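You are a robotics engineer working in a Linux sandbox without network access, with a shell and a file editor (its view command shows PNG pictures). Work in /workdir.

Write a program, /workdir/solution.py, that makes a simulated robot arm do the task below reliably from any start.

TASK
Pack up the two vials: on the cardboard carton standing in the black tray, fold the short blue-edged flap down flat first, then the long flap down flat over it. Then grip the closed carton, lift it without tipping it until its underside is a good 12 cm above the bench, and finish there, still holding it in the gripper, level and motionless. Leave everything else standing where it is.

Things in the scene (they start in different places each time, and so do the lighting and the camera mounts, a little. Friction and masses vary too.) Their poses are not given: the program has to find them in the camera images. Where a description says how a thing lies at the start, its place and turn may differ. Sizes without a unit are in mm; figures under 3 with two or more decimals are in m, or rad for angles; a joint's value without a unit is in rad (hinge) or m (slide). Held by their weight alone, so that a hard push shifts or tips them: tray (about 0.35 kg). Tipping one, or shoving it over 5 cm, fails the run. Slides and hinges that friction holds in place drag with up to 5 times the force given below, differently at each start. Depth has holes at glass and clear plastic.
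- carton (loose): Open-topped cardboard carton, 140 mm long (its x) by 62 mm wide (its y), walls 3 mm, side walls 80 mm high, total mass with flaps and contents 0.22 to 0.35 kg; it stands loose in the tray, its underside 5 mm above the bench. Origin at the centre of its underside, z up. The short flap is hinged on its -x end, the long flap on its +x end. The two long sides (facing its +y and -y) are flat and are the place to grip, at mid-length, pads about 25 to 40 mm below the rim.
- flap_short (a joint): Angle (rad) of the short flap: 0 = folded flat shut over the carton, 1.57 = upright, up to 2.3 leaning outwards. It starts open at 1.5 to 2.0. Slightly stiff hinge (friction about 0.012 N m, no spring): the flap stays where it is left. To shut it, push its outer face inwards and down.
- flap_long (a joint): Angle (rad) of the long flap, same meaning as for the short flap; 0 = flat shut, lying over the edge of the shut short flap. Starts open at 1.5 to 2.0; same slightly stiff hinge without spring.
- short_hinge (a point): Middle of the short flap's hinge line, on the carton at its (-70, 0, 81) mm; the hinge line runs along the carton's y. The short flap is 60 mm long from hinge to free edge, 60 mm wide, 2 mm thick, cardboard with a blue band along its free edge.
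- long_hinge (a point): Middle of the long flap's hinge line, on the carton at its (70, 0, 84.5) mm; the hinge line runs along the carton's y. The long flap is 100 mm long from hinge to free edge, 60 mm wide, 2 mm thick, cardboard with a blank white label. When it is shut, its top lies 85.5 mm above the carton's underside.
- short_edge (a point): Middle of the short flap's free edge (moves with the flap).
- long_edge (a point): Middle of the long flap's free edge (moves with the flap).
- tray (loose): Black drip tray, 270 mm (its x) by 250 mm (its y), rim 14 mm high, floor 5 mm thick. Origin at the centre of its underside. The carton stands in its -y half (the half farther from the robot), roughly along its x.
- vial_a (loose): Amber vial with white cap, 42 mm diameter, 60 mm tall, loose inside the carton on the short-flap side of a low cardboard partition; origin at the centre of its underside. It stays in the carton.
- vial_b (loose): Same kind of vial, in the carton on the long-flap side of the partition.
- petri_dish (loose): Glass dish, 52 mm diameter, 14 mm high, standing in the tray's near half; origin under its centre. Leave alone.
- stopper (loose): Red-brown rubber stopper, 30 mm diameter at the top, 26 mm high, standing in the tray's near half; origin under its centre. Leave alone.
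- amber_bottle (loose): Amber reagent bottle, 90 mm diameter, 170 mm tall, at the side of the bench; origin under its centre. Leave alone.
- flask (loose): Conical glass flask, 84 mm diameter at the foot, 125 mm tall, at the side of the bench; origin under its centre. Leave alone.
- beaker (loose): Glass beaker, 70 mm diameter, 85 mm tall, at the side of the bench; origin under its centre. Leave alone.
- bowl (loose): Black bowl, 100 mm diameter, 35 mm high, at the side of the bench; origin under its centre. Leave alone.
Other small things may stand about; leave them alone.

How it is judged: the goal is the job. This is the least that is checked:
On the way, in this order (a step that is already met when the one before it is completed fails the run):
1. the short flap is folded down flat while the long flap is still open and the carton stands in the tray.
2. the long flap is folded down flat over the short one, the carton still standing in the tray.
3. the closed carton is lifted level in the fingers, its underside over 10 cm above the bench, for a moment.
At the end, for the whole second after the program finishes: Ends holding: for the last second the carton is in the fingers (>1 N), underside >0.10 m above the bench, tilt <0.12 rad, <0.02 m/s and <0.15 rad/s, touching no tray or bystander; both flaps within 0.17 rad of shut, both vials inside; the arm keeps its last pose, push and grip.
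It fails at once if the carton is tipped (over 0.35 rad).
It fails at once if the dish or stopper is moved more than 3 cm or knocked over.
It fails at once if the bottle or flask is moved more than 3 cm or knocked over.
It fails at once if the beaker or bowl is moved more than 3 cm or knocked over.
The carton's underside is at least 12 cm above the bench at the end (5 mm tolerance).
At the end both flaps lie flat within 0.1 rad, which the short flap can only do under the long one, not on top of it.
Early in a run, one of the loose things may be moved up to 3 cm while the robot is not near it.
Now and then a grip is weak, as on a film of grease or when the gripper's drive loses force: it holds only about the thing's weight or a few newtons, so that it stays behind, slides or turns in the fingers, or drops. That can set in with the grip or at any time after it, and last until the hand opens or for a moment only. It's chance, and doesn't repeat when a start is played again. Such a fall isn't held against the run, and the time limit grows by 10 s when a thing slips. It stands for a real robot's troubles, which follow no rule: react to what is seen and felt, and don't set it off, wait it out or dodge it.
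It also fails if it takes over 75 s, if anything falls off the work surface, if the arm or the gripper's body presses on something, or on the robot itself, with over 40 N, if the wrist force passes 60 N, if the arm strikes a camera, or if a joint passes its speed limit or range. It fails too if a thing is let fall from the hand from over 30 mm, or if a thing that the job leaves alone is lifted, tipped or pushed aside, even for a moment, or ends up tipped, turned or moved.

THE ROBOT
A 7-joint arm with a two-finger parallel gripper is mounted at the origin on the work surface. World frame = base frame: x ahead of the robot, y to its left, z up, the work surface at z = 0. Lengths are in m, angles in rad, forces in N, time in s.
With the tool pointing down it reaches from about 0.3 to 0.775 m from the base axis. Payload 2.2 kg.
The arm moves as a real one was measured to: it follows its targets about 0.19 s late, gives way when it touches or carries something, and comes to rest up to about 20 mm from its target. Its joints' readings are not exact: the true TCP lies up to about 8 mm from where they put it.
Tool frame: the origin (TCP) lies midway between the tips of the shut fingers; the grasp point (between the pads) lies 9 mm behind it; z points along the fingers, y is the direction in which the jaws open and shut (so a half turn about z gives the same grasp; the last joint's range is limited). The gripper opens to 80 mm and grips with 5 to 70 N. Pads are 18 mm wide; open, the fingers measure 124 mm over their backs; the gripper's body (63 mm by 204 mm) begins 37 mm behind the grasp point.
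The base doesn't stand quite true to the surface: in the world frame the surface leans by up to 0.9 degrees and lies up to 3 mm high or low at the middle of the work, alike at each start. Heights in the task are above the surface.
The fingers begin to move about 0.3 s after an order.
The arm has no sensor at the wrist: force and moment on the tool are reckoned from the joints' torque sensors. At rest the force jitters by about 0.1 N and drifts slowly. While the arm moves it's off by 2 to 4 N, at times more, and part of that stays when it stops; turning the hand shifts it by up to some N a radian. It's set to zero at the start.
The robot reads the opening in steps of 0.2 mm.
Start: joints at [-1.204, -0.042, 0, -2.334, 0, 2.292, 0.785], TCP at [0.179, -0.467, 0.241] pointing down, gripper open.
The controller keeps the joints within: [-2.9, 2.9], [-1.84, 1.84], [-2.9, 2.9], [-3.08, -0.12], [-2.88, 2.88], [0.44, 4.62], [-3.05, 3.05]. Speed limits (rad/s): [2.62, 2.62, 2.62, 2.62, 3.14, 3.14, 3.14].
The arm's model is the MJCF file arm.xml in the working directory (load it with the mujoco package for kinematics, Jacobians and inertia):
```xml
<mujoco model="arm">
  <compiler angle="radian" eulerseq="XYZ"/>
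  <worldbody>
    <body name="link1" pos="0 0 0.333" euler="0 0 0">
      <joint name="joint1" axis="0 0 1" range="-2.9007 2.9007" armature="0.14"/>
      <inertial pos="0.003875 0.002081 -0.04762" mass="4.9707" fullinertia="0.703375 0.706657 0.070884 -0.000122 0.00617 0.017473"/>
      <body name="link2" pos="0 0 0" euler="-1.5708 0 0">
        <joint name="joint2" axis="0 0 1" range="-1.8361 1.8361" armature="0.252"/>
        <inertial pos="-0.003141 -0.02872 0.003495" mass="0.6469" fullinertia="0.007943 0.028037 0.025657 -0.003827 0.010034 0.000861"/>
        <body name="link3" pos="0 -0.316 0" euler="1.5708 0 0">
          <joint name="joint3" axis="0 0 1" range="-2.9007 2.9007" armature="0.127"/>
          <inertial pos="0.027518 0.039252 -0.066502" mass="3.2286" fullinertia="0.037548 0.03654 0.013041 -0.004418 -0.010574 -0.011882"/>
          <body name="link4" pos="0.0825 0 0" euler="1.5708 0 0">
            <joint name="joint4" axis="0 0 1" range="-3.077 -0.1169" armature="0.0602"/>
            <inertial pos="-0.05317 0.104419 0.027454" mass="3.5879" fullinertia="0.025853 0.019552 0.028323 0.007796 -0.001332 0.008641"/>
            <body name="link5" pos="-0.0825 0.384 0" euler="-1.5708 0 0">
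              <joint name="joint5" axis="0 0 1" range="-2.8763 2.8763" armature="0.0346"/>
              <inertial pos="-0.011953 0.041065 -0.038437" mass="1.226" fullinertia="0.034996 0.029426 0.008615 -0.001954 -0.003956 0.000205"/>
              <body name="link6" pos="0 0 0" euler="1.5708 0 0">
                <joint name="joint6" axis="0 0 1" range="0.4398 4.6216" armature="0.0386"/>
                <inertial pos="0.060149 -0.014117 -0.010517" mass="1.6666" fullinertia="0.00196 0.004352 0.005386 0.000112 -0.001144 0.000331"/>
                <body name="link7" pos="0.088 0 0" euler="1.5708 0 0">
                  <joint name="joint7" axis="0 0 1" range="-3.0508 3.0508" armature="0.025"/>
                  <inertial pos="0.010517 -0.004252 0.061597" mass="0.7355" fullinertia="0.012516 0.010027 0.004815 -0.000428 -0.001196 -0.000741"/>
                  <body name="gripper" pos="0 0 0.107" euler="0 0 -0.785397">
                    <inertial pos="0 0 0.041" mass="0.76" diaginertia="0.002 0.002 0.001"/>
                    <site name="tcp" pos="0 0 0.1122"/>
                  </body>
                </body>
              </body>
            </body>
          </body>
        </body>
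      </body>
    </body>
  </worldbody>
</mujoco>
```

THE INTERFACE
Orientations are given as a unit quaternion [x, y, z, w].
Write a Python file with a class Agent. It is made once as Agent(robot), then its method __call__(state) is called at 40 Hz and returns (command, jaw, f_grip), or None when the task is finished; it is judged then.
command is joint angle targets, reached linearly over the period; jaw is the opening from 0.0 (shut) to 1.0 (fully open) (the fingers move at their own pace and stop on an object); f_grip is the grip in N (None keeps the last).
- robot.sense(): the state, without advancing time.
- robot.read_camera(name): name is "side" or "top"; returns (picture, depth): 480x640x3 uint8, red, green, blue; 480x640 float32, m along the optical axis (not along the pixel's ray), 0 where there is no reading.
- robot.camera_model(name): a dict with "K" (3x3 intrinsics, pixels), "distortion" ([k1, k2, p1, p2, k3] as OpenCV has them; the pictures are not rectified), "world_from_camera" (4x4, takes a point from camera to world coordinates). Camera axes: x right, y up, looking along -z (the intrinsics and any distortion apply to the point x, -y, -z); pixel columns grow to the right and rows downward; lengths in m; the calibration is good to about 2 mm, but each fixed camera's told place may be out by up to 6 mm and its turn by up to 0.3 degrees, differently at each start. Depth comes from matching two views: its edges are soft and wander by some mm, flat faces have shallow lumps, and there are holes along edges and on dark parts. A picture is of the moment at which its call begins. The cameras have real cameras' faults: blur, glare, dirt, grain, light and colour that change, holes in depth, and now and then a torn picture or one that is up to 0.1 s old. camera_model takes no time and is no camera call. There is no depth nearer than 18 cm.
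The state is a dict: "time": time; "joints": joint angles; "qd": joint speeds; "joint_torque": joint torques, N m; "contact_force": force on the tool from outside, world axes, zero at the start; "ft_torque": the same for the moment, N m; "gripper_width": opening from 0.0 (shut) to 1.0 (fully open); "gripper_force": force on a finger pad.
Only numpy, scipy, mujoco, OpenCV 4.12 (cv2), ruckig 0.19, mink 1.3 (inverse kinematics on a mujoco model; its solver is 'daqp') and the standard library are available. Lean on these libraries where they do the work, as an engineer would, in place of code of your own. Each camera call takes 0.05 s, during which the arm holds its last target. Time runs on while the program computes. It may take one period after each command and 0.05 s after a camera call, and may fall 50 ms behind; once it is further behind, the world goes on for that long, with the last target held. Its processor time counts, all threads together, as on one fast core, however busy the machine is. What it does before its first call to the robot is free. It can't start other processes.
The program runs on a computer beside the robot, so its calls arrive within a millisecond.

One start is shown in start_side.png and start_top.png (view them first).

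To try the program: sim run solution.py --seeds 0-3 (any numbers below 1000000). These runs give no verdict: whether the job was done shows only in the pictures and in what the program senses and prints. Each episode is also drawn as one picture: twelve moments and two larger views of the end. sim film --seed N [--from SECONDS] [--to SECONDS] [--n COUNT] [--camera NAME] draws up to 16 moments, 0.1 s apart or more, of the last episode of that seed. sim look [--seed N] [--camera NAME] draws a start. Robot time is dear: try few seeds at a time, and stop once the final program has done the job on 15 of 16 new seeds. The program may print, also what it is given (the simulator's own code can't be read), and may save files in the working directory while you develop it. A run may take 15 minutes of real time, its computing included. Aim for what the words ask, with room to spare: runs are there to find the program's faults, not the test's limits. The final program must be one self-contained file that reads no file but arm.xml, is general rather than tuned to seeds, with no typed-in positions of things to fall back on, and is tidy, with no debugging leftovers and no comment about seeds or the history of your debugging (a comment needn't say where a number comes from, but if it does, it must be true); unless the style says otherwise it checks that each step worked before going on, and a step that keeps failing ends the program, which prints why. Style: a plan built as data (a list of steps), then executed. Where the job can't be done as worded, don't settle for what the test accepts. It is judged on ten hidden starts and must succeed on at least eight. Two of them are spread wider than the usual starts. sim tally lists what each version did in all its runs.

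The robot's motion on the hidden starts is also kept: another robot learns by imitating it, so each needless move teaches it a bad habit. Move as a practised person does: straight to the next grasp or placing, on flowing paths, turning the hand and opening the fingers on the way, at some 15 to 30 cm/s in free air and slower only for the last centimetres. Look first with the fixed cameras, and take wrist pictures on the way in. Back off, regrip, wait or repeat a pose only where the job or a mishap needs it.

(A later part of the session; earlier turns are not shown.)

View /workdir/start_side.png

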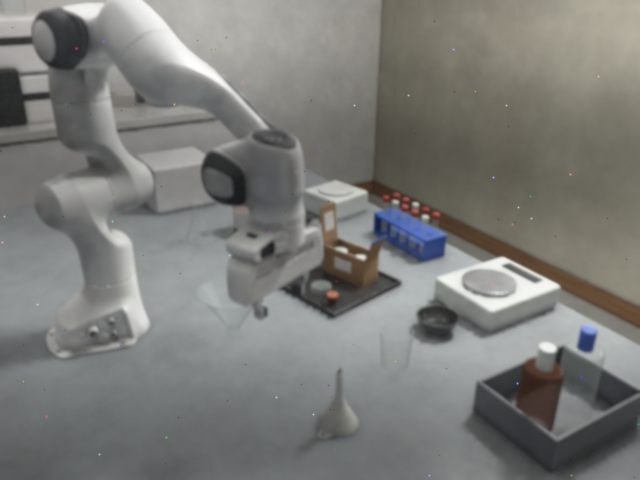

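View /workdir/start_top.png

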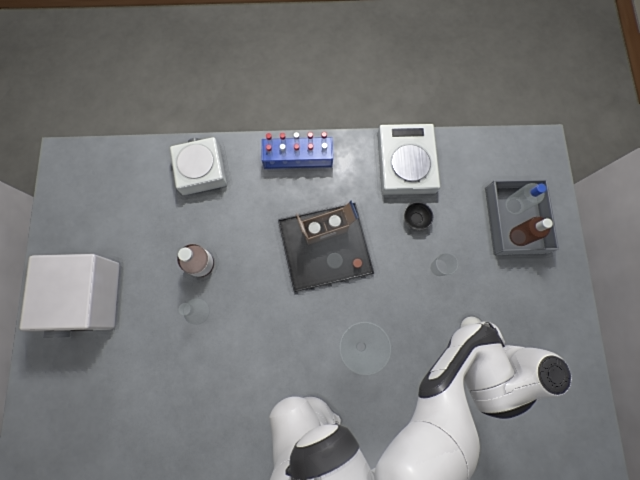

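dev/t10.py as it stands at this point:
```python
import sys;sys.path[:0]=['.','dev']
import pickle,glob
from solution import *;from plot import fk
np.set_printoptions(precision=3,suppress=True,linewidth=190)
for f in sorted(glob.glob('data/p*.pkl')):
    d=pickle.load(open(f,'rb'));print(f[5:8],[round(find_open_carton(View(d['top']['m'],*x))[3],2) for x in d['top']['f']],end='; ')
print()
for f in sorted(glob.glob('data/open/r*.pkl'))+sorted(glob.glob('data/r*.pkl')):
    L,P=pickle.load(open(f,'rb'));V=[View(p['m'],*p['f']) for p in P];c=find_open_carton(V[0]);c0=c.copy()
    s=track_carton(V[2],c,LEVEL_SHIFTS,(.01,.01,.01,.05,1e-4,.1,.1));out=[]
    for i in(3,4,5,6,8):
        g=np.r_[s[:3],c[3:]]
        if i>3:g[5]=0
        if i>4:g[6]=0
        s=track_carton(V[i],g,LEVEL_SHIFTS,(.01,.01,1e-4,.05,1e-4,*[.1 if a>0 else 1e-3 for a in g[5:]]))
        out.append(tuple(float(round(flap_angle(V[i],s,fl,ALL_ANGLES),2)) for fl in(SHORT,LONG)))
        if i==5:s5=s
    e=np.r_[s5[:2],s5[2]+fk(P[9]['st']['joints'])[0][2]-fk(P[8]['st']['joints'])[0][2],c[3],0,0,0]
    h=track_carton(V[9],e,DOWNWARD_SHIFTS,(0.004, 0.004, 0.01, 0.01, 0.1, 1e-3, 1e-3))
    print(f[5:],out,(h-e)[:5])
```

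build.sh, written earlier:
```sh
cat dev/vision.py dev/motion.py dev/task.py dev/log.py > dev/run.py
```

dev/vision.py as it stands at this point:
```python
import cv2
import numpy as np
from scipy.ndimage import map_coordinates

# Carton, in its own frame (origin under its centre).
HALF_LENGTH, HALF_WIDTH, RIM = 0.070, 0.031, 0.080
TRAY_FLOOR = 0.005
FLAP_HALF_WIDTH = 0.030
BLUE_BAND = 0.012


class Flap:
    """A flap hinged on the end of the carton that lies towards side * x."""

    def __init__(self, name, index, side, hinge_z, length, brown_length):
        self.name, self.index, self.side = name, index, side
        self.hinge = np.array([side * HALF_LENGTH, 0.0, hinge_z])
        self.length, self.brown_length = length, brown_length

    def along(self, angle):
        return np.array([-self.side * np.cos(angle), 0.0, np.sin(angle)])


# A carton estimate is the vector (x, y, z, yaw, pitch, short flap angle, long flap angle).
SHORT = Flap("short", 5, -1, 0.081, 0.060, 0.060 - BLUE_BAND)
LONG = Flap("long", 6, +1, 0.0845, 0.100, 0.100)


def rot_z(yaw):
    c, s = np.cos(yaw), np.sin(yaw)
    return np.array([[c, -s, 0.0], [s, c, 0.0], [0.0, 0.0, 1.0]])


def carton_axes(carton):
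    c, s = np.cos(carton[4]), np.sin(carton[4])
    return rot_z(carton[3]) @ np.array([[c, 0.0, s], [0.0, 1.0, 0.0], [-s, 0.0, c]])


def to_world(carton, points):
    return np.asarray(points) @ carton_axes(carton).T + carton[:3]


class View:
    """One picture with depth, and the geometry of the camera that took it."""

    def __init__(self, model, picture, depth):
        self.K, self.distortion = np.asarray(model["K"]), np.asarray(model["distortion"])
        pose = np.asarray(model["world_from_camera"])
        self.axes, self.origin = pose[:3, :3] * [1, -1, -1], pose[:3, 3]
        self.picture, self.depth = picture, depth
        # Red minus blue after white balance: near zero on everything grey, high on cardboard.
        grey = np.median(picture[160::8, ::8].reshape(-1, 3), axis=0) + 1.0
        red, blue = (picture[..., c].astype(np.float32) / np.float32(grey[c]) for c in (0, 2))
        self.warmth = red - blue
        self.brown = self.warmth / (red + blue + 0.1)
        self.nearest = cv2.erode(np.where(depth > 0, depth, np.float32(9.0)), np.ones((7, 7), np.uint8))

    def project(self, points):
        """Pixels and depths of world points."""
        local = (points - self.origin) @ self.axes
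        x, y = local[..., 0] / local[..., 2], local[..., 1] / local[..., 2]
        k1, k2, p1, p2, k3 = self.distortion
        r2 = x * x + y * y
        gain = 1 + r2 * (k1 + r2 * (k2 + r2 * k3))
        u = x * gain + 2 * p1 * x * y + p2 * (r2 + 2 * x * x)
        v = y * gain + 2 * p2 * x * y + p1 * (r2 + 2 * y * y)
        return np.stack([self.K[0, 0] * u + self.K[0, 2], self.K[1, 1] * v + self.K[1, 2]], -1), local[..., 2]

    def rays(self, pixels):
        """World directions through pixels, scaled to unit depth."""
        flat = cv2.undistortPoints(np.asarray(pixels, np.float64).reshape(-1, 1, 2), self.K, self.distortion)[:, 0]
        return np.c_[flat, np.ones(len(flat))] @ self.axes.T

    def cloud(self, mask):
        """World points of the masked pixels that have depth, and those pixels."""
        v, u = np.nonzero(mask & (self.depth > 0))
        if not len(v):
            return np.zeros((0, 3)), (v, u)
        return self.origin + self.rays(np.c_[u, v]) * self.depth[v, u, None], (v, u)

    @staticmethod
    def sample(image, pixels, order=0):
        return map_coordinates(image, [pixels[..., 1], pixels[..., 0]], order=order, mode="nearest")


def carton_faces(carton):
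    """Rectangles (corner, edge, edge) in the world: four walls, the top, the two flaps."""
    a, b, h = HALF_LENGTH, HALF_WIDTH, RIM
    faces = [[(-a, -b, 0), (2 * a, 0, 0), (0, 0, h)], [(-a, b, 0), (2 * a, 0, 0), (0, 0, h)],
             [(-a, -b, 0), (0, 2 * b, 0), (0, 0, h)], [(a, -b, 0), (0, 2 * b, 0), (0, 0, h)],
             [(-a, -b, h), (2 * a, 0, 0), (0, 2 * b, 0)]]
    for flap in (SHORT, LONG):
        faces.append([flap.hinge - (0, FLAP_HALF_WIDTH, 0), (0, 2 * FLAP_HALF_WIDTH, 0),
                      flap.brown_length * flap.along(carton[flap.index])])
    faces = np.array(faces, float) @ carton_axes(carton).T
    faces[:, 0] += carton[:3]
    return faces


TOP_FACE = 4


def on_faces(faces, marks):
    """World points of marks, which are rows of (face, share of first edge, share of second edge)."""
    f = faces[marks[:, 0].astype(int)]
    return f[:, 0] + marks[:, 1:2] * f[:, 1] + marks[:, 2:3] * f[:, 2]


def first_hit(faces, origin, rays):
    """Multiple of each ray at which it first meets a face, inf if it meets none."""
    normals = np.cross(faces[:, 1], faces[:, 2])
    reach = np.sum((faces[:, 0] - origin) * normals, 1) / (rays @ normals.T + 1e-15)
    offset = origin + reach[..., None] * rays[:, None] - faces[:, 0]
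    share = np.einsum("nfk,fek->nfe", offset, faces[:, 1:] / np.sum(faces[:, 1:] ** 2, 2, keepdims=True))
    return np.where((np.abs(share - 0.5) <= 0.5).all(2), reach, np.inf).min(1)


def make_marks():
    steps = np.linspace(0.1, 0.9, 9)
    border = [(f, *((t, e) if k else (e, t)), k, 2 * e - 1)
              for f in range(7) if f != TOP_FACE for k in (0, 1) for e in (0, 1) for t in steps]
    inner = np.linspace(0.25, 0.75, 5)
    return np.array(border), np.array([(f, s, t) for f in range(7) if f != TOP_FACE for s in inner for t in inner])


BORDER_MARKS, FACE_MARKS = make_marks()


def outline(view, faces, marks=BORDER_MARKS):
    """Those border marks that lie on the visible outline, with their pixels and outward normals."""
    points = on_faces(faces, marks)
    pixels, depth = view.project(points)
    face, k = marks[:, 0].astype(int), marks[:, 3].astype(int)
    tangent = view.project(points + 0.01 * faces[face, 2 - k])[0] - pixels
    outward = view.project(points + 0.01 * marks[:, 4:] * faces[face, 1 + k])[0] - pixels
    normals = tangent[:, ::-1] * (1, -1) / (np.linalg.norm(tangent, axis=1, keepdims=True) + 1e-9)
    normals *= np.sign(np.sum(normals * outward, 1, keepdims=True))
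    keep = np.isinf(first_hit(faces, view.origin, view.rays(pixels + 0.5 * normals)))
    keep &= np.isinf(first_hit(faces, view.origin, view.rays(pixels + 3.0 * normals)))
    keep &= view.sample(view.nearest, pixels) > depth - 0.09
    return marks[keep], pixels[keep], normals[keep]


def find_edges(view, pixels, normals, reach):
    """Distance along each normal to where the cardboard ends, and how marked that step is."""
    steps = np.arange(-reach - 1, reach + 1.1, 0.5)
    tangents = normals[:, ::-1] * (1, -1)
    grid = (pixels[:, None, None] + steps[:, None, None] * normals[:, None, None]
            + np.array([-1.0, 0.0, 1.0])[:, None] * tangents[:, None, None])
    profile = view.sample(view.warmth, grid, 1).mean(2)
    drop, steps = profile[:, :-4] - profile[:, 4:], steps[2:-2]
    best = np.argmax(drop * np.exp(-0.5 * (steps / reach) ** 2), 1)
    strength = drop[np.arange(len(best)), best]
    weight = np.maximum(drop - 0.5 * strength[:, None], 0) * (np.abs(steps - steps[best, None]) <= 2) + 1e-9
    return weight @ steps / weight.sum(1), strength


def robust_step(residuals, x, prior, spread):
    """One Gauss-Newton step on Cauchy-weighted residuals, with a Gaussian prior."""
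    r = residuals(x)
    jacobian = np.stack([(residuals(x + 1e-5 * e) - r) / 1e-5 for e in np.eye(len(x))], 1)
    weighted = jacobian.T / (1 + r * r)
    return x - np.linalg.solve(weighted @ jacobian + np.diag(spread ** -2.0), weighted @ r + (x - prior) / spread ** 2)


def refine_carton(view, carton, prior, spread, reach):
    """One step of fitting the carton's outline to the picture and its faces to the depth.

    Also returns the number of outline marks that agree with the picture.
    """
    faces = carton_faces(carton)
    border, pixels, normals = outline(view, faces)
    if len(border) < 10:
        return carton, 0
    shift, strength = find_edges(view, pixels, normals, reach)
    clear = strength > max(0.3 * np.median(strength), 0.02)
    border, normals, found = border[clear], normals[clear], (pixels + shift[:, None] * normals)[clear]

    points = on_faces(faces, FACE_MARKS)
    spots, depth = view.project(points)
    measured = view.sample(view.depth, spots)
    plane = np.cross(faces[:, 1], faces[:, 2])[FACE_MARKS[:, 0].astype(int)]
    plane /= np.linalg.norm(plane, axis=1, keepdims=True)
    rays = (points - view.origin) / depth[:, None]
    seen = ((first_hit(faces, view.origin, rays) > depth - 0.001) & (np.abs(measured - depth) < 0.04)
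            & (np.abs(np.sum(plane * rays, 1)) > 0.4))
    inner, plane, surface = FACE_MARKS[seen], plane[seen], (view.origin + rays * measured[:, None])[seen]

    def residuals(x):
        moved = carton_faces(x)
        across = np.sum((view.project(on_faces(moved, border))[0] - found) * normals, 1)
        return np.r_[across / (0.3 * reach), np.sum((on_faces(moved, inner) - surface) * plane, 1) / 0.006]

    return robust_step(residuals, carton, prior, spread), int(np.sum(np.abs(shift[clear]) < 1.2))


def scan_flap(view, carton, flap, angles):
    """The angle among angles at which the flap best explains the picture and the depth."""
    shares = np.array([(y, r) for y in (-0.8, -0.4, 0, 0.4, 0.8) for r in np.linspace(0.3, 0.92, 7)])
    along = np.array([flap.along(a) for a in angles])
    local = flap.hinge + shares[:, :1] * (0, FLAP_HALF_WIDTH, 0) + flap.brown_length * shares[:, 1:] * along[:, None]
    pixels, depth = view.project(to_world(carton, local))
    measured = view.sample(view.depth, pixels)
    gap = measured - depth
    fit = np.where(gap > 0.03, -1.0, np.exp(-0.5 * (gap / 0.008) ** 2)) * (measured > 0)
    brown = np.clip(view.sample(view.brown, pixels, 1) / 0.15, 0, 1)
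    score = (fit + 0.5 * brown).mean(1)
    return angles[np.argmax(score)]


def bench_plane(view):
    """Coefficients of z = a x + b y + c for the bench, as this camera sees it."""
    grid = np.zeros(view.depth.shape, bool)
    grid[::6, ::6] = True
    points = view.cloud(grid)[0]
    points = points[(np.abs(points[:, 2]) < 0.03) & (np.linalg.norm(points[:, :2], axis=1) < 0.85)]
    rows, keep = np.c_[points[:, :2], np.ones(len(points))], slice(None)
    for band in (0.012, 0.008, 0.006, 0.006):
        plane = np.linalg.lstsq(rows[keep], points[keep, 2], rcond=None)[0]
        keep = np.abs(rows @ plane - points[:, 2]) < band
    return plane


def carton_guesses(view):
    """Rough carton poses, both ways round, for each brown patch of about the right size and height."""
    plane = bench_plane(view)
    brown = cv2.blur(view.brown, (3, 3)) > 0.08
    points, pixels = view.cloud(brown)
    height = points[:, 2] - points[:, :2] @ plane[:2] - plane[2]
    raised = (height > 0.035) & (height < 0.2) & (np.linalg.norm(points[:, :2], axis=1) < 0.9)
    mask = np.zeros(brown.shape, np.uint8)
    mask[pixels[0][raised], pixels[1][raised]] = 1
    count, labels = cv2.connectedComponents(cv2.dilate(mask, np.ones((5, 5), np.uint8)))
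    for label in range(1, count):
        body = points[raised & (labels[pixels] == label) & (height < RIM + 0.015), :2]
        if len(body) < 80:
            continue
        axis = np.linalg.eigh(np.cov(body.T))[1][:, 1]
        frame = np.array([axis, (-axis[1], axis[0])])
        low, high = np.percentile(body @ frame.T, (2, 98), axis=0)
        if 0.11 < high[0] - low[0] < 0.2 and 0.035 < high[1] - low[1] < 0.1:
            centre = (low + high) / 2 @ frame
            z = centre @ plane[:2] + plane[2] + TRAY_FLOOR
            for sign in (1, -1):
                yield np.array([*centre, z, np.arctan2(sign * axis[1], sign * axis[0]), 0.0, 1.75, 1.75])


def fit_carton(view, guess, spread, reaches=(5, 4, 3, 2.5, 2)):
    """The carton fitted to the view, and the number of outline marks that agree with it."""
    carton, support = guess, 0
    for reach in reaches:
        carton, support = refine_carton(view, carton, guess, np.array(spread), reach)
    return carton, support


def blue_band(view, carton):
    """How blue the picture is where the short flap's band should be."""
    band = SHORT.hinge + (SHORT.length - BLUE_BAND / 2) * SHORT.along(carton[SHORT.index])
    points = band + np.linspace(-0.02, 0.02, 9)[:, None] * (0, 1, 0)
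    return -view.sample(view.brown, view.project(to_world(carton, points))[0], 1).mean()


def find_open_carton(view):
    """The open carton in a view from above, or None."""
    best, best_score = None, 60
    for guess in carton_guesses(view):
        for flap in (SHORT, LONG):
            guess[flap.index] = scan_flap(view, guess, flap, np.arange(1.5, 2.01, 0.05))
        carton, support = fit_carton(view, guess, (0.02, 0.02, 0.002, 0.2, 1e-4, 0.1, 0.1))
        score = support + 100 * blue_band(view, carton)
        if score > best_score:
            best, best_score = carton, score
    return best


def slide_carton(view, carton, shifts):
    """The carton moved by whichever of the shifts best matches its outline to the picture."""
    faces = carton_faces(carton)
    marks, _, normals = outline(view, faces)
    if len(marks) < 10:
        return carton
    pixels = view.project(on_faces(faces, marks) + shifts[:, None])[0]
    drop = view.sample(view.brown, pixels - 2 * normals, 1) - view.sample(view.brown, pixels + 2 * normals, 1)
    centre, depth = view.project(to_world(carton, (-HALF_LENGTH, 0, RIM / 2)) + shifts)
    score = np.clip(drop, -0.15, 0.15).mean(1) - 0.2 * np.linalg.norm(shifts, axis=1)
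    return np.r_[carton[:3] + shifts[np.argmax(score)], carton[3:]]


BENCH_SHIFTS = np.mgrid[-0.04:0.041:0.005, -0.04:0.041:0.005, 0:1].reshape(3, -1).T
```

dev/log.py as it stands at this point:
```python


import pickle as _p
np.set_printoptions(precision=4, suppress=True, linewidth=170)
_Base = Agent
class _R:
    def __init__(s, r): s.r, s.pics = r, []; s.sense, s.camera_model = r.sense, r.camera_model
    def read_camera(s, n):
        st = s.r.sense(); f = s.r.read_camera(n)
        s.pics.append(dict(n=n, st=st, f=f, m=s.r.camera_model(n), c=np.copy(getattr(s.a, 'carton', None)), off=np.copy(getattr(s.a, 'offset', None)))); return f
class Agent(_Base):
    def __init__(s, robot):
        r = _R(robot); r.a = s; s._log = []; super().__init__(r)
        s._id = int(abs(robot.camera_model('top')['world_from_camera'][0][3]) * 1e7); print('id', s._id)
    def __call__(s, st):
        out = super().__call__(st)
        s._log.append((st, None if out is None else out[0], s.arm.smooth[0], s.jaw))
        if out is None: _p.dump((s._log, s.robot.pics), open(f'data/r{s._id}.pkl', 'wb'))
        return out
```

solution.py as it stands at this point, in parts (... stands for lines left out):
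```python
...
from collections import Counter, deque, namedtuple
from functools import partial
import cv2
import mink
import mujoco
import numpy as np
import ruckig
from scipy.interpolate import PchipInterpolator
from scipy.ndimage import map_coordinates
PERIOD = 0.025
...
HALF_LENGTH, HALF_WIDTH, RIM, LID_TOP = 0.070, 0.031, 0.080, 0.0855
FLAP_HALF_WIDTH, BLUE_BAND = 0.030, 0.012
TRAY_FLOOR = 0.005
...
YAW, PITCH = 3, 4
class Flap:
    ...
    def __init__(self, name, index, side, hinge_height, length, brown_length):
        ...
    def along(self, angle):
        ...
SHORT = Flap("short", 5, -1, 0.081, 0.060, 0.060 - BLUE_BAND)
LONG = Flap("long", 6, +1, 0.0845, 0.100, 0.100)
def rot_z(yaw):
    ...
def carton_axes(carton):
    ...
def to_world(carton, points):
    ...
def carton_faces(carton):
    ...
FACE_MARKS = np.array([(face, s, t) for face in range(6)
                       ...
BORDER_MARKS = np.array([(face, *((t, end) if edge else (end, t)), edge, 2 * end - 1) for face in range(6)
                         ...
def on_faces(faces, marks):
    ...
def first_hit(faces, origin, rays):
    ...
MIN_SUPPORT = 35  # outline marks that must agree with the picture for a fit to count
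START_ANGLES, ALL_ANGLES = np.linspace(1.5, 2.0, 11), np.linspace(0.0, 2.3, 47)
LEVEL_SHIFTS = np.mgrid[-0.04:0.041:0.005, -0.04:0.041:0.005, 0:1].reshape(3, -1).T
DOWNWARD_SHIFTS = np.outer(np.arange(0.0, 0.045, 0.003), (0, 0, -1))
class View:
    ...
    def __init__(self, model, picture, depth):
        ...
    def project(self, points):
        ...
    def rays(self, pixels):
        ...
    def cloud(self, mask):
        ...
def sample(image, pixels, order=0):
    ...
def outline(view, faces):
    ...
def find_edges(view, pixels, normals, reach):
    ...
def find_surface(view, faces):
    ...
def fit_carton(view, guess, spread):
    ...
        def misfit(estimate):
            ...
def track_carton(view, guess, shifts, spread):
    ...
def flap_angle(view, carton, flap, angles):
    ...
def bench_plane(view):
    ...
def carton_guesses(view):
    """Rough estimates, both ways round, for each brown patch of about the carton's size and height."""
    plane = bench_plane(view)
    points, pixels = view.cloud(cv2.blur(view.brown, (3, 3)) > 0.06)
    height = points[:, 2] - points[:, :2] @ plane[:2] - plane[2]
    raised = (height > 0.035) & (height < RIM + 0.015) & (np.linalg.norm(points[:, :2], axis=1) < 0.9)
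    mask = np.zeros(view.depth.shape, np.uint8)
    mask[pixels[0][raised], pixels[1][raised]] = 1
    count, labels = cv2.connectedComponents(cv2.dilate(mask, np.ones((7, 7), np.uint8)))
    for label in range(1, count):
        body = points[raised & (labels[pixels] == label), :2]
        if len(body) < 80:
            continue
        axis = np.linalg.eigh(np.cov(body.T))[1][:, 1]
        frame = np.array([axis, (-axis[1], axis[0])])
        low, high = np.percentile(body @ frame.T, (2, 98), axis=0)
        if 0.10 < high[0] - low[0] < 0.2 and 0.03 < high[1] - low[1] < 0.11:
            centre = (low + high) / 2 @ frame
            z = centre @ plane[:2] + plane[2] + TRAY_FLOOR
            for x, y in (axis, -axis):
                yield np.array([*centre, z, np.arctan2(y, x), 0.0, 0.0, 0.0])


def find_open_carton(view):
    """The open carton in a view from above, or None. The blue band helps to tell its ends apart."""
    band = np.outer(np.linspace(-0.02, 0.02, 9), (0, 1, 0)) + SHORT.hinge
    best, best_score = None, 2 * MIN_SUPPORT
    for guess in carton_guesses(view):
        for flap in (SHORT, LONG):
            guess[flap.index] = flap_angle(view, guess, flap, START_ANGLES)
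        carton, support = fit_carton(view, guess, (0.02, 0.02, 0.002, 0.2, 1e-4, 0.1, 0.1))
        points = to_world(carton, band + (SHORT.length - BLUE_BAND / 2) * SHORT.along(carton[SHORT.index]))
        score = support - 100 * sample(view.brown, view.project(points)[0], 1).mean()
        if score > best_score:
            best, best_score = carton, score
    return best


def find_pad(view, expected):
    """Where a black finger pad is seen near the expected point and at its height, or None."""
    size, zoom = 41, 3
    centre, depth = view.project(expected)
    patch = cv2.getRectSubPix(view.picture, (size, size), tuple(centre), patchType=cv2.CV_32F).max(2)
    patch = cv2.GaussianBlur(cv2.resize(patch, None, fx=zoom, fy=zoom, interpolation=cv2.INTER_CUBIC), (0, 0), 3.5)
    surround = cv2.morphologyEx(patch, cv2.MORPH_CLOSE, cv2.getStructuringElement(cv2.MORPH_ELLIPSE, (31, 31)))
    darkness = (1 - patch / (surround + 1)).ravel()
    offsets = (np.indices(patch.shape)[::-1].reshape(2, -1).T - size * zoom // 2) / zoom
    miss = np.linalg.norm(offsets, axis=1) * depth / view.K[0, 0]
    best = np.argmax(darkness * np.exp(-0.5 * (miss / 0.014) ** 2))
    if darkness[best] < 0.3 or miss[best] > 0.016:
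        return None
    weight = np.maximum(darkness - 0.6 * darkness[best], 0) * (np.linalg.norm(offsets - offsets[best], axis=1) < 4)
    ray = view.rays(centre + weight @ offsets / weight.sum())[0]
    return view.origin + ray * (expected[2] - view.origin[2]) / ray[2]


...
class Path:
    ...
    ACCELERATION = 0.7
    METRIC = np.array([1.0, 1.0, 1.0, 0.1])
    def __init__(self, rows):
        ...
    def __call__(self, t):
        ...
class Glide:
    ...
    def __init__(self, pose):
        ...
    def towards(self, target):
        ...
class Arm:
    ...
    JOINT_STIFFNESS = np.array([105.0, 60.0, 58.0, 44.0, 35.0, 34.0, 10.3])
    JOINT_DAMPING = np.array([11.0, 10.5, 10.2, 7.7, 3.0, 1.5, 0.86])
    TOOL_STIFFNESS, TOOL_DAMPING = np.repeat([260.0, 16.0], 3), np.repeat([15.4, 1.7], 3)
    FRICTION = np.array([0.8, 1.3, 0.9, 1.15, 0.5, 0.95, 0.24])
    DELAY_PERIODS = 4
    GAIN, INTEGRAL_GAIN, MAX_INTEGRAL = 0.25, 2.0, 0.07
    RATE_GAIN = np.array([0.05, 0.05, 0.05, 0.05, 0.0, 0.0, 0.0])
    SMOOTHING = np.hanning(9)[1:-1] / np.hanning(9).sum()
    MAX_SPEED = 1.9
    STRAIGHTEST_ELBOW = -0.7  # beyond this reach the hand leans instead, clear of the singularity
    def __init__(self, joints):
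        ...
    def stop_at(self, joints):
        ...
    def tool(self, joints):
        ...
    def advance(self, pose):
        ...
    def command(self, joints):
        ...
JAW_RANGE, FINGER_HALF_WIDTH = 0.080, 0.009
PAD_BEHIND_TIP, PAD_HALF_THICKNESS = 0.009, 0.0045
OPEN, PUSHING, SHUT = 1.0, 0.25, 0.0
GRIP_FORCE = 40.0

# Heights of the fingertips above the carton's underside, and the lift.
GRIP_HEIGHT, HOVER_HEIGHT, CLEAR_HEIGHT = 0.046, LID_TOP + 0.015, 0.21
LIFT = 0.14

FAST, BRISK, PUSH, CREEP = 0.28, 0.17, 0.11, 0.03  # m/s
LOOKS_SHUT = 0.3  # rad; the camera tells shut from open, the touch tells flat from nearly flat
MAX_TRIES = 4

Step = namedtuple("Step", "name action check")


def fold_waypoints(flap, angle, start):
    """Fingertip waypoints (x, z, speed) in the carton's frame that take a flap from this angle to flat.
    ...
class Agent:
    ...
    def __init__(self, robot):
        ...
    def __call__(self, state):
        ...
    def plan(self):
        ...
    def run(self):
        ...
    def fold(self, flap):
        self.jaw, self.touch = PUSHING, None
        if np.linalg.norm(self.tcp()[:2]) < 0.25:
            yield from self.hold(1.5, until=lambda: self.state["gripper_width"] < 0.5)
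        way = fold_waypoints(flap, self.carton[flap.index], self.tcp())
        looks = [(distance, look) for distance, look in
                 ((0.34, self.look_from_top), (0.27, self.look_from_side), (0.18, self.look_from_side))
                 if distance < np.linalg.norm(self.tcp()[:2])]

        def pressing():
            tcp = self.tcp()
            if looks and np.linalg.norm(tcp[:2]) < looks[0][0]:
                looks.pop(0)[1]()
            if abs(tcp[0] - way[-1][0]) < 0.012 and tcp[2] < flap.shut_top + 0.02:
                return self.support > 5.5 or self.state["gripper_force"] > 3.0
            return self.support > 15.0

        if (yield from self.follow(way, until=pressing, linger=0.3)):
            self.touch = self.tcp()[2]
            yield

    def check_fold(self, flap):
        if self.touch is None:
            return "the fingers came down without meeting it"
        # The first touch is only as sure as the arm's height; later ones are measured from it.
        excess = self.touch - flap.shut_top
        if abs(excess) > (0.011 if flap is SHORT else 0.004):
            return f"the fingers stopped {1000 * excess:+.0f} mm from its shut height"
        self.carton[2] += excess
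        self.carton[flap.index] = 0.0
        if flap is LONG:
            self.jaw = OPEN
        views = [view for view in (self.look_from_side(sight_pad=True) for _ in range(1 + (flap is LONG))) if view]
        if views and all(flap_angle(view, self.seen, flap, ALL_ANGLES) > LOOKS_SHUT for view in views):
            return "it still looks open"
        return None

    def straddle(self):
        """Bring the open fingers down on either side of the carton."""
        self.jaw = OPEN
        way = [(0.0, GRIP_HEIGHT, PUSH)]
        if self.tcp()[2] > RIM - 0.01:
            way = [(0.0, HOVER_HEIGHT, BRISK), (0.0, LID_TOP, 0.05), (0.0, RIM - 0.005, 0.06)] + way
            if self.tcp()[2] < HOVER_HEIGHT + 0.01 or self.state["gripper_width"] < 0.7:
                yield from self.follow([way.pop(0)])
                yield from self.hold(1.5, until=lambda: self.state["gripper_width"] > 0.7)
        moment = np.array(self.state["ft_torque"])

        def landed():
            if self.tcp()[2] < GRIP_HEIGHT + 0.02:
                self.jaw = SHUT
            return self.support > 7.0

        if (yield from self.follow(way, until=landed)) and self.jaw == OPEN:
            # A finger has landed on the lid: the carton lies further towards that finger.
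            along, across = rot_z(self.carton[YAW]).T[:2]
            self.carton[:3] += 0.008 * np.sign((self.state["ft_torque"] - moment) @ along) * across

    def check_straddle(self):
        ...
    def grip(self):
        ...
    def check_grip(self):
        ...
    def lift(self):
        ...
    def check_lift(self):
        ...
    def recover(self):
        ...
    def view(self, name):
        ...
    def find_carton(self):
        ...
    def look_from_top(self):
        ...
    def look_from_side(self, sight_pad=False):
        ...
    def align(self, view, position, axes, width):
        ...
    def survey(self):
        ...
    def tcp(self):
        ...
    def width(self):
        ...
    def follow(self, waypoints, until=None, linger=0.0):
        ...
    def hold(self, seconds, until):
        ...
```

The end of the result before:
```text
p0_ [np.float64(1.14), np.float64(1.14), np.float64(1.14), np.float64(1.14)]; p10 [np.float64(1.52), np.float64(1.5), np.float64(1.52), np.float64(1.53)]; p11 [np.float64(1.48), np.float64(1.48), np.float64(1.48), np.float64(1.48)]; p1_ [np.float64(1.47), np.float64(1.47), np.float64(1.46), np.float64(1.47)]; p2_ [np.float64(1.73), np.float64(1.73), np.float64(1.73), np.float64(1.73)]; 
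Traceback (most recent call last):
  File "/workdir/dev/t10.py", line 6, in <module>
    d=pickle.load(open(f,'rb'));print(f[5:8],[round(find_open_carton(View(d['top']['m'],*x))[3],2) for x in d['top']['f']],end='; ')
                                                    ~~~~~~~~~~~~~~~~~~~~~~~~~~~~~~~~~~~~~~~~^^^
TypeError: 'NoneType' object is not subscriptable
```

```bash
cd /workdir; cat > dev/t11.py <<'E'
import sys;sys.path[:0]=['.','dev']
import pickle,glob
from solution import *
np.set_printoptions(precision=3,suppress=True,linewidth=190)
band = np.outer(np.linspace(-0.02, 0.02, 9), (0, 1, 0)) + SHORT.hinge
for f in sorted(glob.glob('data/p*.pkl')):
    d=pickle.load(open(f,'rb'));o=f[5:8]
    for x in d['top']['f'][:3]:
        view=View(d['top']['m'],*x);o+=' |'
        for guess in carton_guesses(view):
            for flap in (SHORT, LONG): guess[flap.index] = flap_angle(view, guess, flap, START_ANGLES)
            carton, support = fit_carton(view, guess, (0.02, 0.02, 0.002, 0.2, 1e-4, 0.1, 0.1))
            points = to_world(carton, band + (SHORT.length - BLUE_BAND / 2) * SHORT.along(carton[SHORT.index]))
            o+=f' {carton[3]:.1f}:{support}{-100 * sample(view.brown, view.project(points)[0], 1).mean():+.0f} ({np.linalg.norm(guess[:2]-carton[:2])*1e3:.0f})'
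    print(o)
d=pickle.load(open(glob.glob('data/p3*')[0],'rb'));v=View(d['top']['m'],*d['top']['f'][0]);cv2.imwrite('dev/b.png',np.hstack([v.picture[...,::-1],cv2.cvtColor(np.clip(v.brown*800+60,0,255).astype('u1'),8)]))
E
python dev/t11.py
```

View /workdir/dev/b.png

```text
p0_ | 1.1:100+3 (7) -2.0:85-8 (8) | 1.1:100+3 (5) -2.0:84-8 (5) | 1.1:100+3 (6) -2.0:87-7 (6)
p10 | 1.5:101+12 (6) -1.7:88-8 (5) | 1.5:93+13 (8) -1.7:81-9 (6) | 1.5:96+12 (7) -1.7:93-8 (6)
p11 | 1.5:91+3 (1) -1.7:81-6 (3) | 1.5:91+3 (1) -1.7:83-5 (3) | 1.5:91+3 (1) -1.7:81-6 (1)
p1_ | 1.5:106+5 (6) -1.7:85-8 (8) | 1.5:106+3 (8) -1.7:85-7 (10) | 1.5:105+5 (6) -1.7:80-8 (6)
p2_ | 1.7:100+11 (4) -1.5:90-9 (4) | 1.7:99+11 (7) -1.5:87-9 (6) | 1.7:100+11 (3) -1.5:90-9 (3)
p3_ | 1.3:74+1 (4) -1.9:66-6 (3) | 1.3:71-2 (5) -1.8:75-7 (4) | 1.3:70-0 (6) -1.9:69-6 (3)
p4_ | 1.7:96+5 (9) -1.5:82-7 (10) | 1.7:95+5 (7) -1.5:81-9 (8) | 1.7:95+5 (9) -1.5:81-9 (10)
p5_ | 1.9:104+11 (5) -1.3:89-17 (5) | 1.9:107+8 (6) -1.3:90-15 (6) | 1.9:106+7 (4) -1.3:88-16 (5)
p6_ | 1.8:62-7 (4) -1.4:78-4 (5) 1.5:93+1 (5) -1.7:78-10 (5) | 1.8:50-7 (6) -1.4:80-5 (8) 1.5:96+1 (5) -1.7:80-13 (5) | 1.8:79-3 (6) -1.4:58-4 (4) 1.5:96+0 (1) -1.7:83-14 (1)
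p7_ | 1.6:95-9 (7) -1.6:74-19 (7) | 1.6:89-20 (4) -1.5:81-9 (4) | 1.6:97-10 (4) -1.6:76-19 (2)
p8_ | 1.5:109+2 (6) -1.6:102-10 (5) | 1.5:106-17 (2) -1.6:102-10 (3) | 1.5:97+4 (5) -1.6:94-8 (5)
p9_ | 1.5:102+6 (9) -1.7:92-12 (8) | 1.5:101+6 (7) -1.7:92-10 (6) | 1.5:101+5 (9) -1.7:94-12 (8)
```

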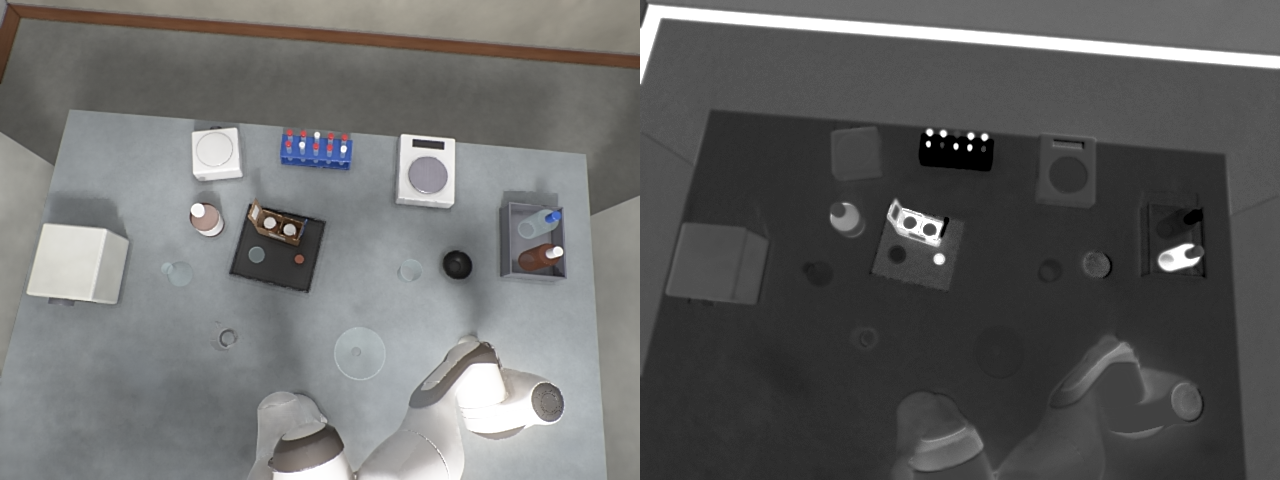

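```bash
cd /workdir; python - <<'E'
s=open('solution.py').read()
a=s.index('def find_open_carton');b=s.index('def find_pad')
s=s[:a]+'''def likeness(view, carton):
    """How well an estimate matches the cardboard's colour, the blue band and the layout of the job."""
    _, pixels, normals = outline(view, carton_faces(carton))
    brown = np.sum(sample(view.brown, pixels - normals, 1) - sample(view.brown, pixels + 3 * normals, 1) > 0.05)
    bands = np.array([SHORT.hinge + (SHORT.length - BLUE_BAND / 2) * SHORT.along(a) for a in START_ANGLES])
    points = to_world(carton, bands[:, None] + np.outer(np.linspace(-0.02, 0.02, 9), (0, 1, 0)))
    blue = np.clip(-sample(view.brown, view.project(points)[0], 1).mean(1).min(), -0.1, 0.1)
    faces_robot = carton[:3] @ carton_axes(carton)[:, 1] < 0  # with its +y side, as the tray does
    return brown + 200 * blue + 15 * faces_robot


def find_open_carton(view):
    """The open carton in a view from above, or None."""
    found = []
    for guess in carton_guesses(view):
        for flap in (SHORT, LONG):
            guess[flap.index] = flap_angle(view, guess, flap, START_ANGLES)
        carton, support = fit_carton(view, guess, (0.02, 0.02, 0.002, 0.2, 1e-4, 0.1, 0.1))
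        if support >= MIN_SUPPORT:
            found.append((likeness(view, carton), carton))
    score, carton = max(found, key=lambda pair: pair[0], default=(0, None))
    return carton if score >= 2 * MIN_SUPPORT else None


'''+s[b:]
s=s.replace("cv2.blur(view.brown, (3, 3)) > 0.06","cv2.blur(view.brown, (3, 3)) > 0.08")
open('solution.py','w').write(s)
s=open('dev/t11.py').read()
s=s.replace("{-100 * sample(view.brown, view.project(points)[0], 1).mean():+.0f} ({np.linalg.norm(guess[:2]-carton[:2])*1e3:.0f})"," {likeness(view,carton):.0f} ({np.median(view.brown[view.brown>.06][:0].tolist()+list(sample(view.brown,view.project(on_faces(carton_faces(carton),FACE_MARKS))[0]))):.2f})")
open('dev/t11.py','w').write(s)
E
python dev/t11.py; python dev/t10.py | tail -9
```

```text
p0_ | 1.1:100 135 (0.19) -2.0:85 81 (0.19) | 1.1:100 135 (0.19) -2.0:84 82 (0.19) | 1.1:99 134 (0.19) -2.0:87 81 (0.19)
p10 | 1.5:99 138 (0.14) -1.7:88 98 (0.15) | 1.5:91 141 (0.14) -1.7:81 93 (0.13) | 1.5:96 137 (0.14) -1.7:93 90 (0.14)
p11 | 1.5:91 124 (0.12) -1.7:81 68 (0.12) | 1.5:91 125 (0.11) -1.7:84 76 (0.11) | 1.5:91 124 (0.12) -1.7:80 68 (0.12)
p1_ | 1.5:106 139 (0.21) -1.7:85 79 (0.21) | 1.5:106 142 (0.21) -1.7:86 80 (0.21) | 1.5:105 141 (0.22) -1.7:77 64 (0.21)
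p2_ | 1.7:99 128 (0.20) -1.5:90 89 (0.20) | 1.7:99 129 (0.21) -1.5:87 87 (0.21) | 1.7:100 128 (0.21) -1.5:90 88 (0.21)
p3_ | 1.3:74 111 (0.20) -1.9:67 76 (0.20) | 1.3:72 108 (0.18) -1.8:75 63 (0.17) | 1.3:70 109 (0.20) -1.9:68 76 (0.21)
p4_ | 1.7:96 133 (0.19) -1.5:82 81 (0.20) | 1.7:96 132 (0.20) -1.5:81 80 (0.20) | 1.7:96 133 (0.19) -1.5:81 81 (0.20)
p5_ | 1.9:105 136 (0.19) -1.3:88 71 (0.19) | 1.9:107 141 (0.17) -1.3:90 82 (0.17) | 1.9:106 137 (0.19) -1.3:89 75 (0.19)
p6_ | 1.8:51 34 (0.08) -1.5:41 23 (0.08) 1.5:91 128 (0.16) -1.7:77 87 (0.16) | 1.5:96 128 (0.16) -1.7:80 87 (0.16) | 1.5:49 37 (0.08) -1.4:64 47 (0.08) 1.5:96 128 (0.16) -1.7:83 90 (0.16)
p7_ | 1.6:95 105 (0.15) -1.6:72 72 (0.16) | 1.6:89 102 (0.16) -1.5:78 79 (0.17) | 1.6:97 108 (0.15) -1.6:73 79 (0.16)
p8_ | 1.5:110 135 (0.12) -1.6:102 97 (0.21) | 1.5:106 133 (0.15) -1.6:102 96 (0.21) | 1.5:97 112 (0.12) -1.6:95 88 (0.19)
p9_ | 1.5:102 137 (0.19) -1.7:92 99 (0.19) | 1.5:101 137 (0.18) -1.7:92 99 (0.18) | 1.5:101 137 (0.18) -1.7:94 98 (0.19)
open/r2659941.pkl [(1.8, 1.75), (0.0, 0.0), (0.0, 0.0), (0.05, 0.85), (0.0, 0.6)] [-0.003  0.003 -0.002 -0.006  0.007]
open/r2774240.pkl [(1.9, 1.75), (0.0, 0.0), (0.0, 0.0), (0.0, 0.95), (0.0, 0.0)] [ 0.003 -0.001  0.    -0.023  0.019]
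open/r2834983.pkl [(1.85, 1.7), (0.1, 0.0), (0.1, 0.0), (0.05, 1.0), (0.0, 0.3)] [-0.001 -0.004  0.001  0.01   0.017]
r2627890.pkl [(1.6, 1.9), (0.0, 0.0), (0.0, 0.0), (0.1, 0.0), (0.15, 0.0)] [-0.004 -0.001  0.    -0.019  0.006]
r2670505.pkl [(1.55, 1.5), (0.0, 0.05), (0.05, 0.0), (0.0, 0.0), (0.0, 0.0)] [-0.002  0.006  0.    -0.002 -0.041]
r2759466.pkl [(1.65, 1.6), (0.15, 0.0), (0.0, 0.0), (0.05, 0.0), (0.1, 0.0)] [-0.008 -0.001 -0.    -0.021 -0.018]
r2904538.pkl [(2.0, 1.55), (0.0, 1.7), (0.15, 0.05), (0.0, 0.0), (0.0, 0.0)] [ 0.001  0.004 -0.    -0.019  0.004]
r2979466.pkl [(1.75, 1.5), (0.2, 0.0), (0.35, 0.15), (0.2, 0.05), (0.25, 0.1)] [-0.005 -0.003  0.003  0.004 -0.018]
r3031134.pkl [(2.1, 1.8), (0.2, 1.8), (0.1, 0.0), (0.0, 0.0), (0.0, 0.0)] [-0.004  0.004  0.001 -0.013 -0.029]
```

```bash
cd /workdir; python - <<'E'
s=open('solution.py').read()
def rep(a,b):
    global s
    assert s.count(a)==1,a
    s=s.replace(a,b)
rep('''LOOKS_SHUT = 0.3  # rad; the camera tells shut from open, the touch tells flat from nearly flat
''','''LOOKS_OPEN = {SHORT: 0.4, LONG: 0.12}  # rad; beyond this a flap that was shut is folded again
''')
a=s.index('        # The first touch');b=s.index('    def straddle')
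s=s[:a]+'''        # The first touch is only as sure as the arm's height; the second is measured from the first.
        excess = self.touch - flap.shut_top
        if not -0.011 < excess < (0.011 if flap is SHORT else 0.004):
            return f"the fingers stopped {1000 * excess:+.0f} mm from its shut height"
        self.carton[2] += excess
        self.carton[flap.index] = 0.0
        return None

    def sight(self, pictures):
        """With the fingers resting on the carton, find out how they stand to it."""
        for _ in range(pictures):
            self.look_from_side(sight_pad=True)

'''+s[b:]
rep('''        self.carton[flap.index] = 0.0
        return None

    def sight(self, pictures):
        """With the fingers resting on the carton, find out how they stand to it."""
        for _ in range(pictures):
            self.look_from_side(sight_pad=True)
''','''        self.carton[flap.index] = 0.0
        # With the fingers resting on the carton, see how they stand to it.
        for _ in range(1 if flap is SHORT else 2):
            self.look_from_side(sight_pad=True)
        return None
''')
rep('''            self.touch = self.tcp()[2]
            yield
''','''            self.touch = self.tcp()[2]
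            if flap is LONG:
                self.jaw = OPEN
            yield
''')
rep('''                for flap in (SHORT, LONG):
                    angle = flap_angle(view, self.seen, flap, ALL_ANGLES)
                    if angle > LOOKS_SHUT or''','''                # With the fingers round the carton, the hand's body both hides the flaps and holds them down.
                for flap in (SHORT, LONG) if self.tcp()[2] > RIM - 0.01 else ():
                    angle = flap_angle(view, self.seen, flap, ALL_ANGLES)
                    if angle > LOOKS_OPEN[flap] or''')
open('solution.py','w').write(s)
s=open('dev/log.py').read()
s=s.replace("        s._log.append","""        if s.jaw == 0 and st['gripper_force'] > .2 and s._first: s._first = False; print('first pad touch, off-centre mm', round(st['gripper_width'] * 40 - 31 + .5, 1), 'tcp', s.tcp(), 'sight', np.round(np.array(s.sightings).reshape(-1,3) @ rot_z(s.carton[3])[:, 1] * 1e3, 1))
        if s.jaw == 1: s._first = True
        if out is None: print('end', st['time'], s.tcp(), s.carton, 'moved', s.carton[:4] - s.robot.pics[1]['c'][:4], 'side moved', s.seen[:2] - s._s0, 'pics', len(s.robot.pics))
        if s._s0 is None and s.seen is not None: s._s0 = s.seen[:2].copy(); print('start', s.carton, 'turn', round(s.turn))
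        s._log.append""").replace("s._log = [];","s._log = []; s._first = True; s._s0 = None;").replace("off=np.copy(getattr(s.a, 'offset', None))","seen=np.copy(s.a.seen)")
open('dev/log.py','w').write(s)
E
echo 'cat solution.py dev/log.py $1 > dev/run.py' > dev/build.sh; mkdir data/v1; mv data/r*.pkl data/v1; sh dev/build.sh; sim run dev/run.py --seeds 9-16 | grep -v drawn
```

```text
seed 9: ran (12.27 s)
  peaks (forces smoothed over 0.04 s; joint_speed as a share of its limit): {'wrist_N': 7.73, 'joint_speed': 0.24}
  printed:
    id 2763605
    start [ 0.6356 -0.0995  0.005   1.5165 -0.      1.8506  1.6268] turn -3
    first pad touch, off-centre mm 0.5 tcp [-0.0011 -0.0004  0.0456] sight [10.2  7.3  7.3]
    Done: the carton is shut and held up.
    end 10.925 [0.0008 0.0011 0.1874] [ 0.6303 -0.0974  0.0049  1.5165 -0.      0.      0.    ] moved [-0.0058  0.0028 -0.0001 -0.0093] side moved [-0.0008  0.0019] pics 8
seed 10: ran (12.3 s)
  peaks (forces smoothed over 0.04 s; joint_speed as a share of its limit): {'wrist_N': 7.56, 'joint_speed': 0.25}
  printed:
    id 3028018
    start [ 0.6452 -0.107   0.005   1.4614 -0.      1.7722  1.6525] turn -3
    first pad touch, off-centre mm 2.9 tcp [-0.0012  0.0005  0.0459] sight [3.7 2.8 2.8]
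    Done: the carton is shut and held up.
    end 10.95 [0.0005 0.0011 0.1875] [ 0.6442 -0.1065  0.0047  1.4614 -0.      0.      0.    ] moved [-0.0013  0.0006 -0.0003 -0.0013] side moved [-0.0008  0.0005] pics 8
seed 11: ran (15.07 s)
  peaks (forces smoothed over 0.04 s; joint_speed as a share of its limit): {'wrist_N': 9.61, 'joint_speed': 0.36}
  printed:
    id 2729567
    start [0.5329 0.0838 0.005  1.4898 0.     1.9184 1.7323] turn 0
    first pad touch, off-centre mm 1.7 tcp [ 0.0009 -0.0011  0.0457] sight [7.8 4.3 5.8]
    Could not lift the carton: the grip is only 9 N.
    first pad touch, off-centre mm 0.5 tcp [ 0.0003 -0.0006  0.0469] sight [7.8 4.3 5.8]
    Done: the carton is shut and held up.
    end 13.725 [-0.0018  0.001   0.1874] [0.5428 0.0829 0.0052 1.4898 0.     0.     0.    ] moved [ 0.0092 -0.0005  0.0002  0.0097] side moved [ 0.0007 -0.0002] pics 9
seed 12: ran (12.4 s)
  peaks (forces smoothed over 0.04 s; joint_speed as a share of its limit): {'wrist_N': 7.31, 'joint_speed': 0.3}
  printed:
    id 2855815
    start [ 0.6199  0.0916  0.005   1.2482 -0.      1.2908  1.5887] turn 0
    first pad touch, off-centre mm 0.5 tcp [ 0.0011 -0.0002  0.0456] sight [16.8 13.7 13.6]
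    Done: the carton is shut and held up.
    end 11.05 [-0.0014  0.0008  0.1874] [ 0.6248  0.0933  0.0061  1.2482 -0.      0.      0.    ] moved [ 0.0052  0.0016  0.0011 -0.0004] side moved [0.0022 0.0026] pics 8
seed 13: ran (12.71 s, 0.06 s of it while the program computed)
  peaks (forces smoothed over 0.04 s; joint_speed as a share of its limit): {'wrist_N': 7.92, 'joint_speed': 0.28}
  printed:
    id 3002821
    start [0.6498 0.0542 0.005  1.418  0.     1.772  1.7956] turn -3
    first pad touch, off-centre mm 0.5 tcp [-0.0001 -0.0008  0.0457] sight [3.2 0.6 0.3]
    Done: the carton is shut and held up.
    end 11.3 [0.0003 0.0013 0.1875] [0.646  0.0568 0.0058 1.418  0.     0.     0.    ] moved [-0.0041  0.0039  0.0008  0.0013] side moved [0.0017 0.0018] pics 8
seed 14: ran (16.1 s, 0.05 s of it while the program computed)
  peaks (forces smoothed over 0.04 s; joint_speed as a share of its limit): {'wrist_N': 8.56, 'joint_speed': 0.45}
  printed:
    id 2971487
    start [ 0.6377  0.1353  0.005   2.3556 -0.      1.8556  1.9815] turn -3
    first pad touch, off-centre mm 0.5 tcp [-0.0006  0.0013  0.0454] sight [-7.  -6.2]
    Could not lift the carton: the grip is only 9 N.
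    first pad touch, off-centre mm 0.5 tcp [-0.0006 -0.0004  0.047 ] sight [-7.  -6.2]
    Done: the carton is shut and held up.
    end 14.7 [0.0006 0.0011 0.1874] [ 0.6329  0.1323  0.0064  2.3556 -0.      0.      0.    ] moved [-0.0045 -0.0026  0.0014  0.0016] side moved [-0.0012  0.0007] pics 9
seed 15: ran (12.37 s)
  peaks (forces smoothed over 0.04 s; joint_speed as a share of its limit): {'wrist_N': 7.67, 'joint_speed': 0.27}
  printed:
    id 2734133
    start [ 0.6     0.0535  0.005   1.5031 -0.      1.6253  1.6798] turn -3
    first pad touch, off-centre mm 2.9 tcp [-0.0004  0.0002  0.0456] sight []
    Done: the carton is shut and held up.
    end 11.025 [-0.0003  0.0012  0.1874] [ 0.6012  0.0544  0.0055  1.5031 -0.      0.      0.    ] moved [0.0018 0.0012 0.0005 0.0197] side moved [0.0012 0.0009] pics 8
seed 16: ran (12.21 s, 0.06 s of it while the program computed)
  peaks (forces smoothed over 0.04 s; joint_speed as a share of its limit): {'wrist_N': 9.62, 'joint_speed': 0.38}
  printed:
    id 2769041
    start [ 0.6195 -0.0801  0.005   1.1526 -0.      1.8574  1.6029] turn 0
    first pad touch, off-centre mm 1.7 tcp [ 0.0008 -0.0005  0.0457] sight [4.3 3.4 3.6]
    Done: the carton is shut and held up.
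    end 10.8583 [-0.0013  0.0011  0.1873] [ 0.6251 -0.0806  0.0046  1.1526 -0.      0.      0.    ] moved [ 0.0055 -0.0005 -0.0004  0.0046] side moved [0.0019 0.0011] pics 8
8 run
```

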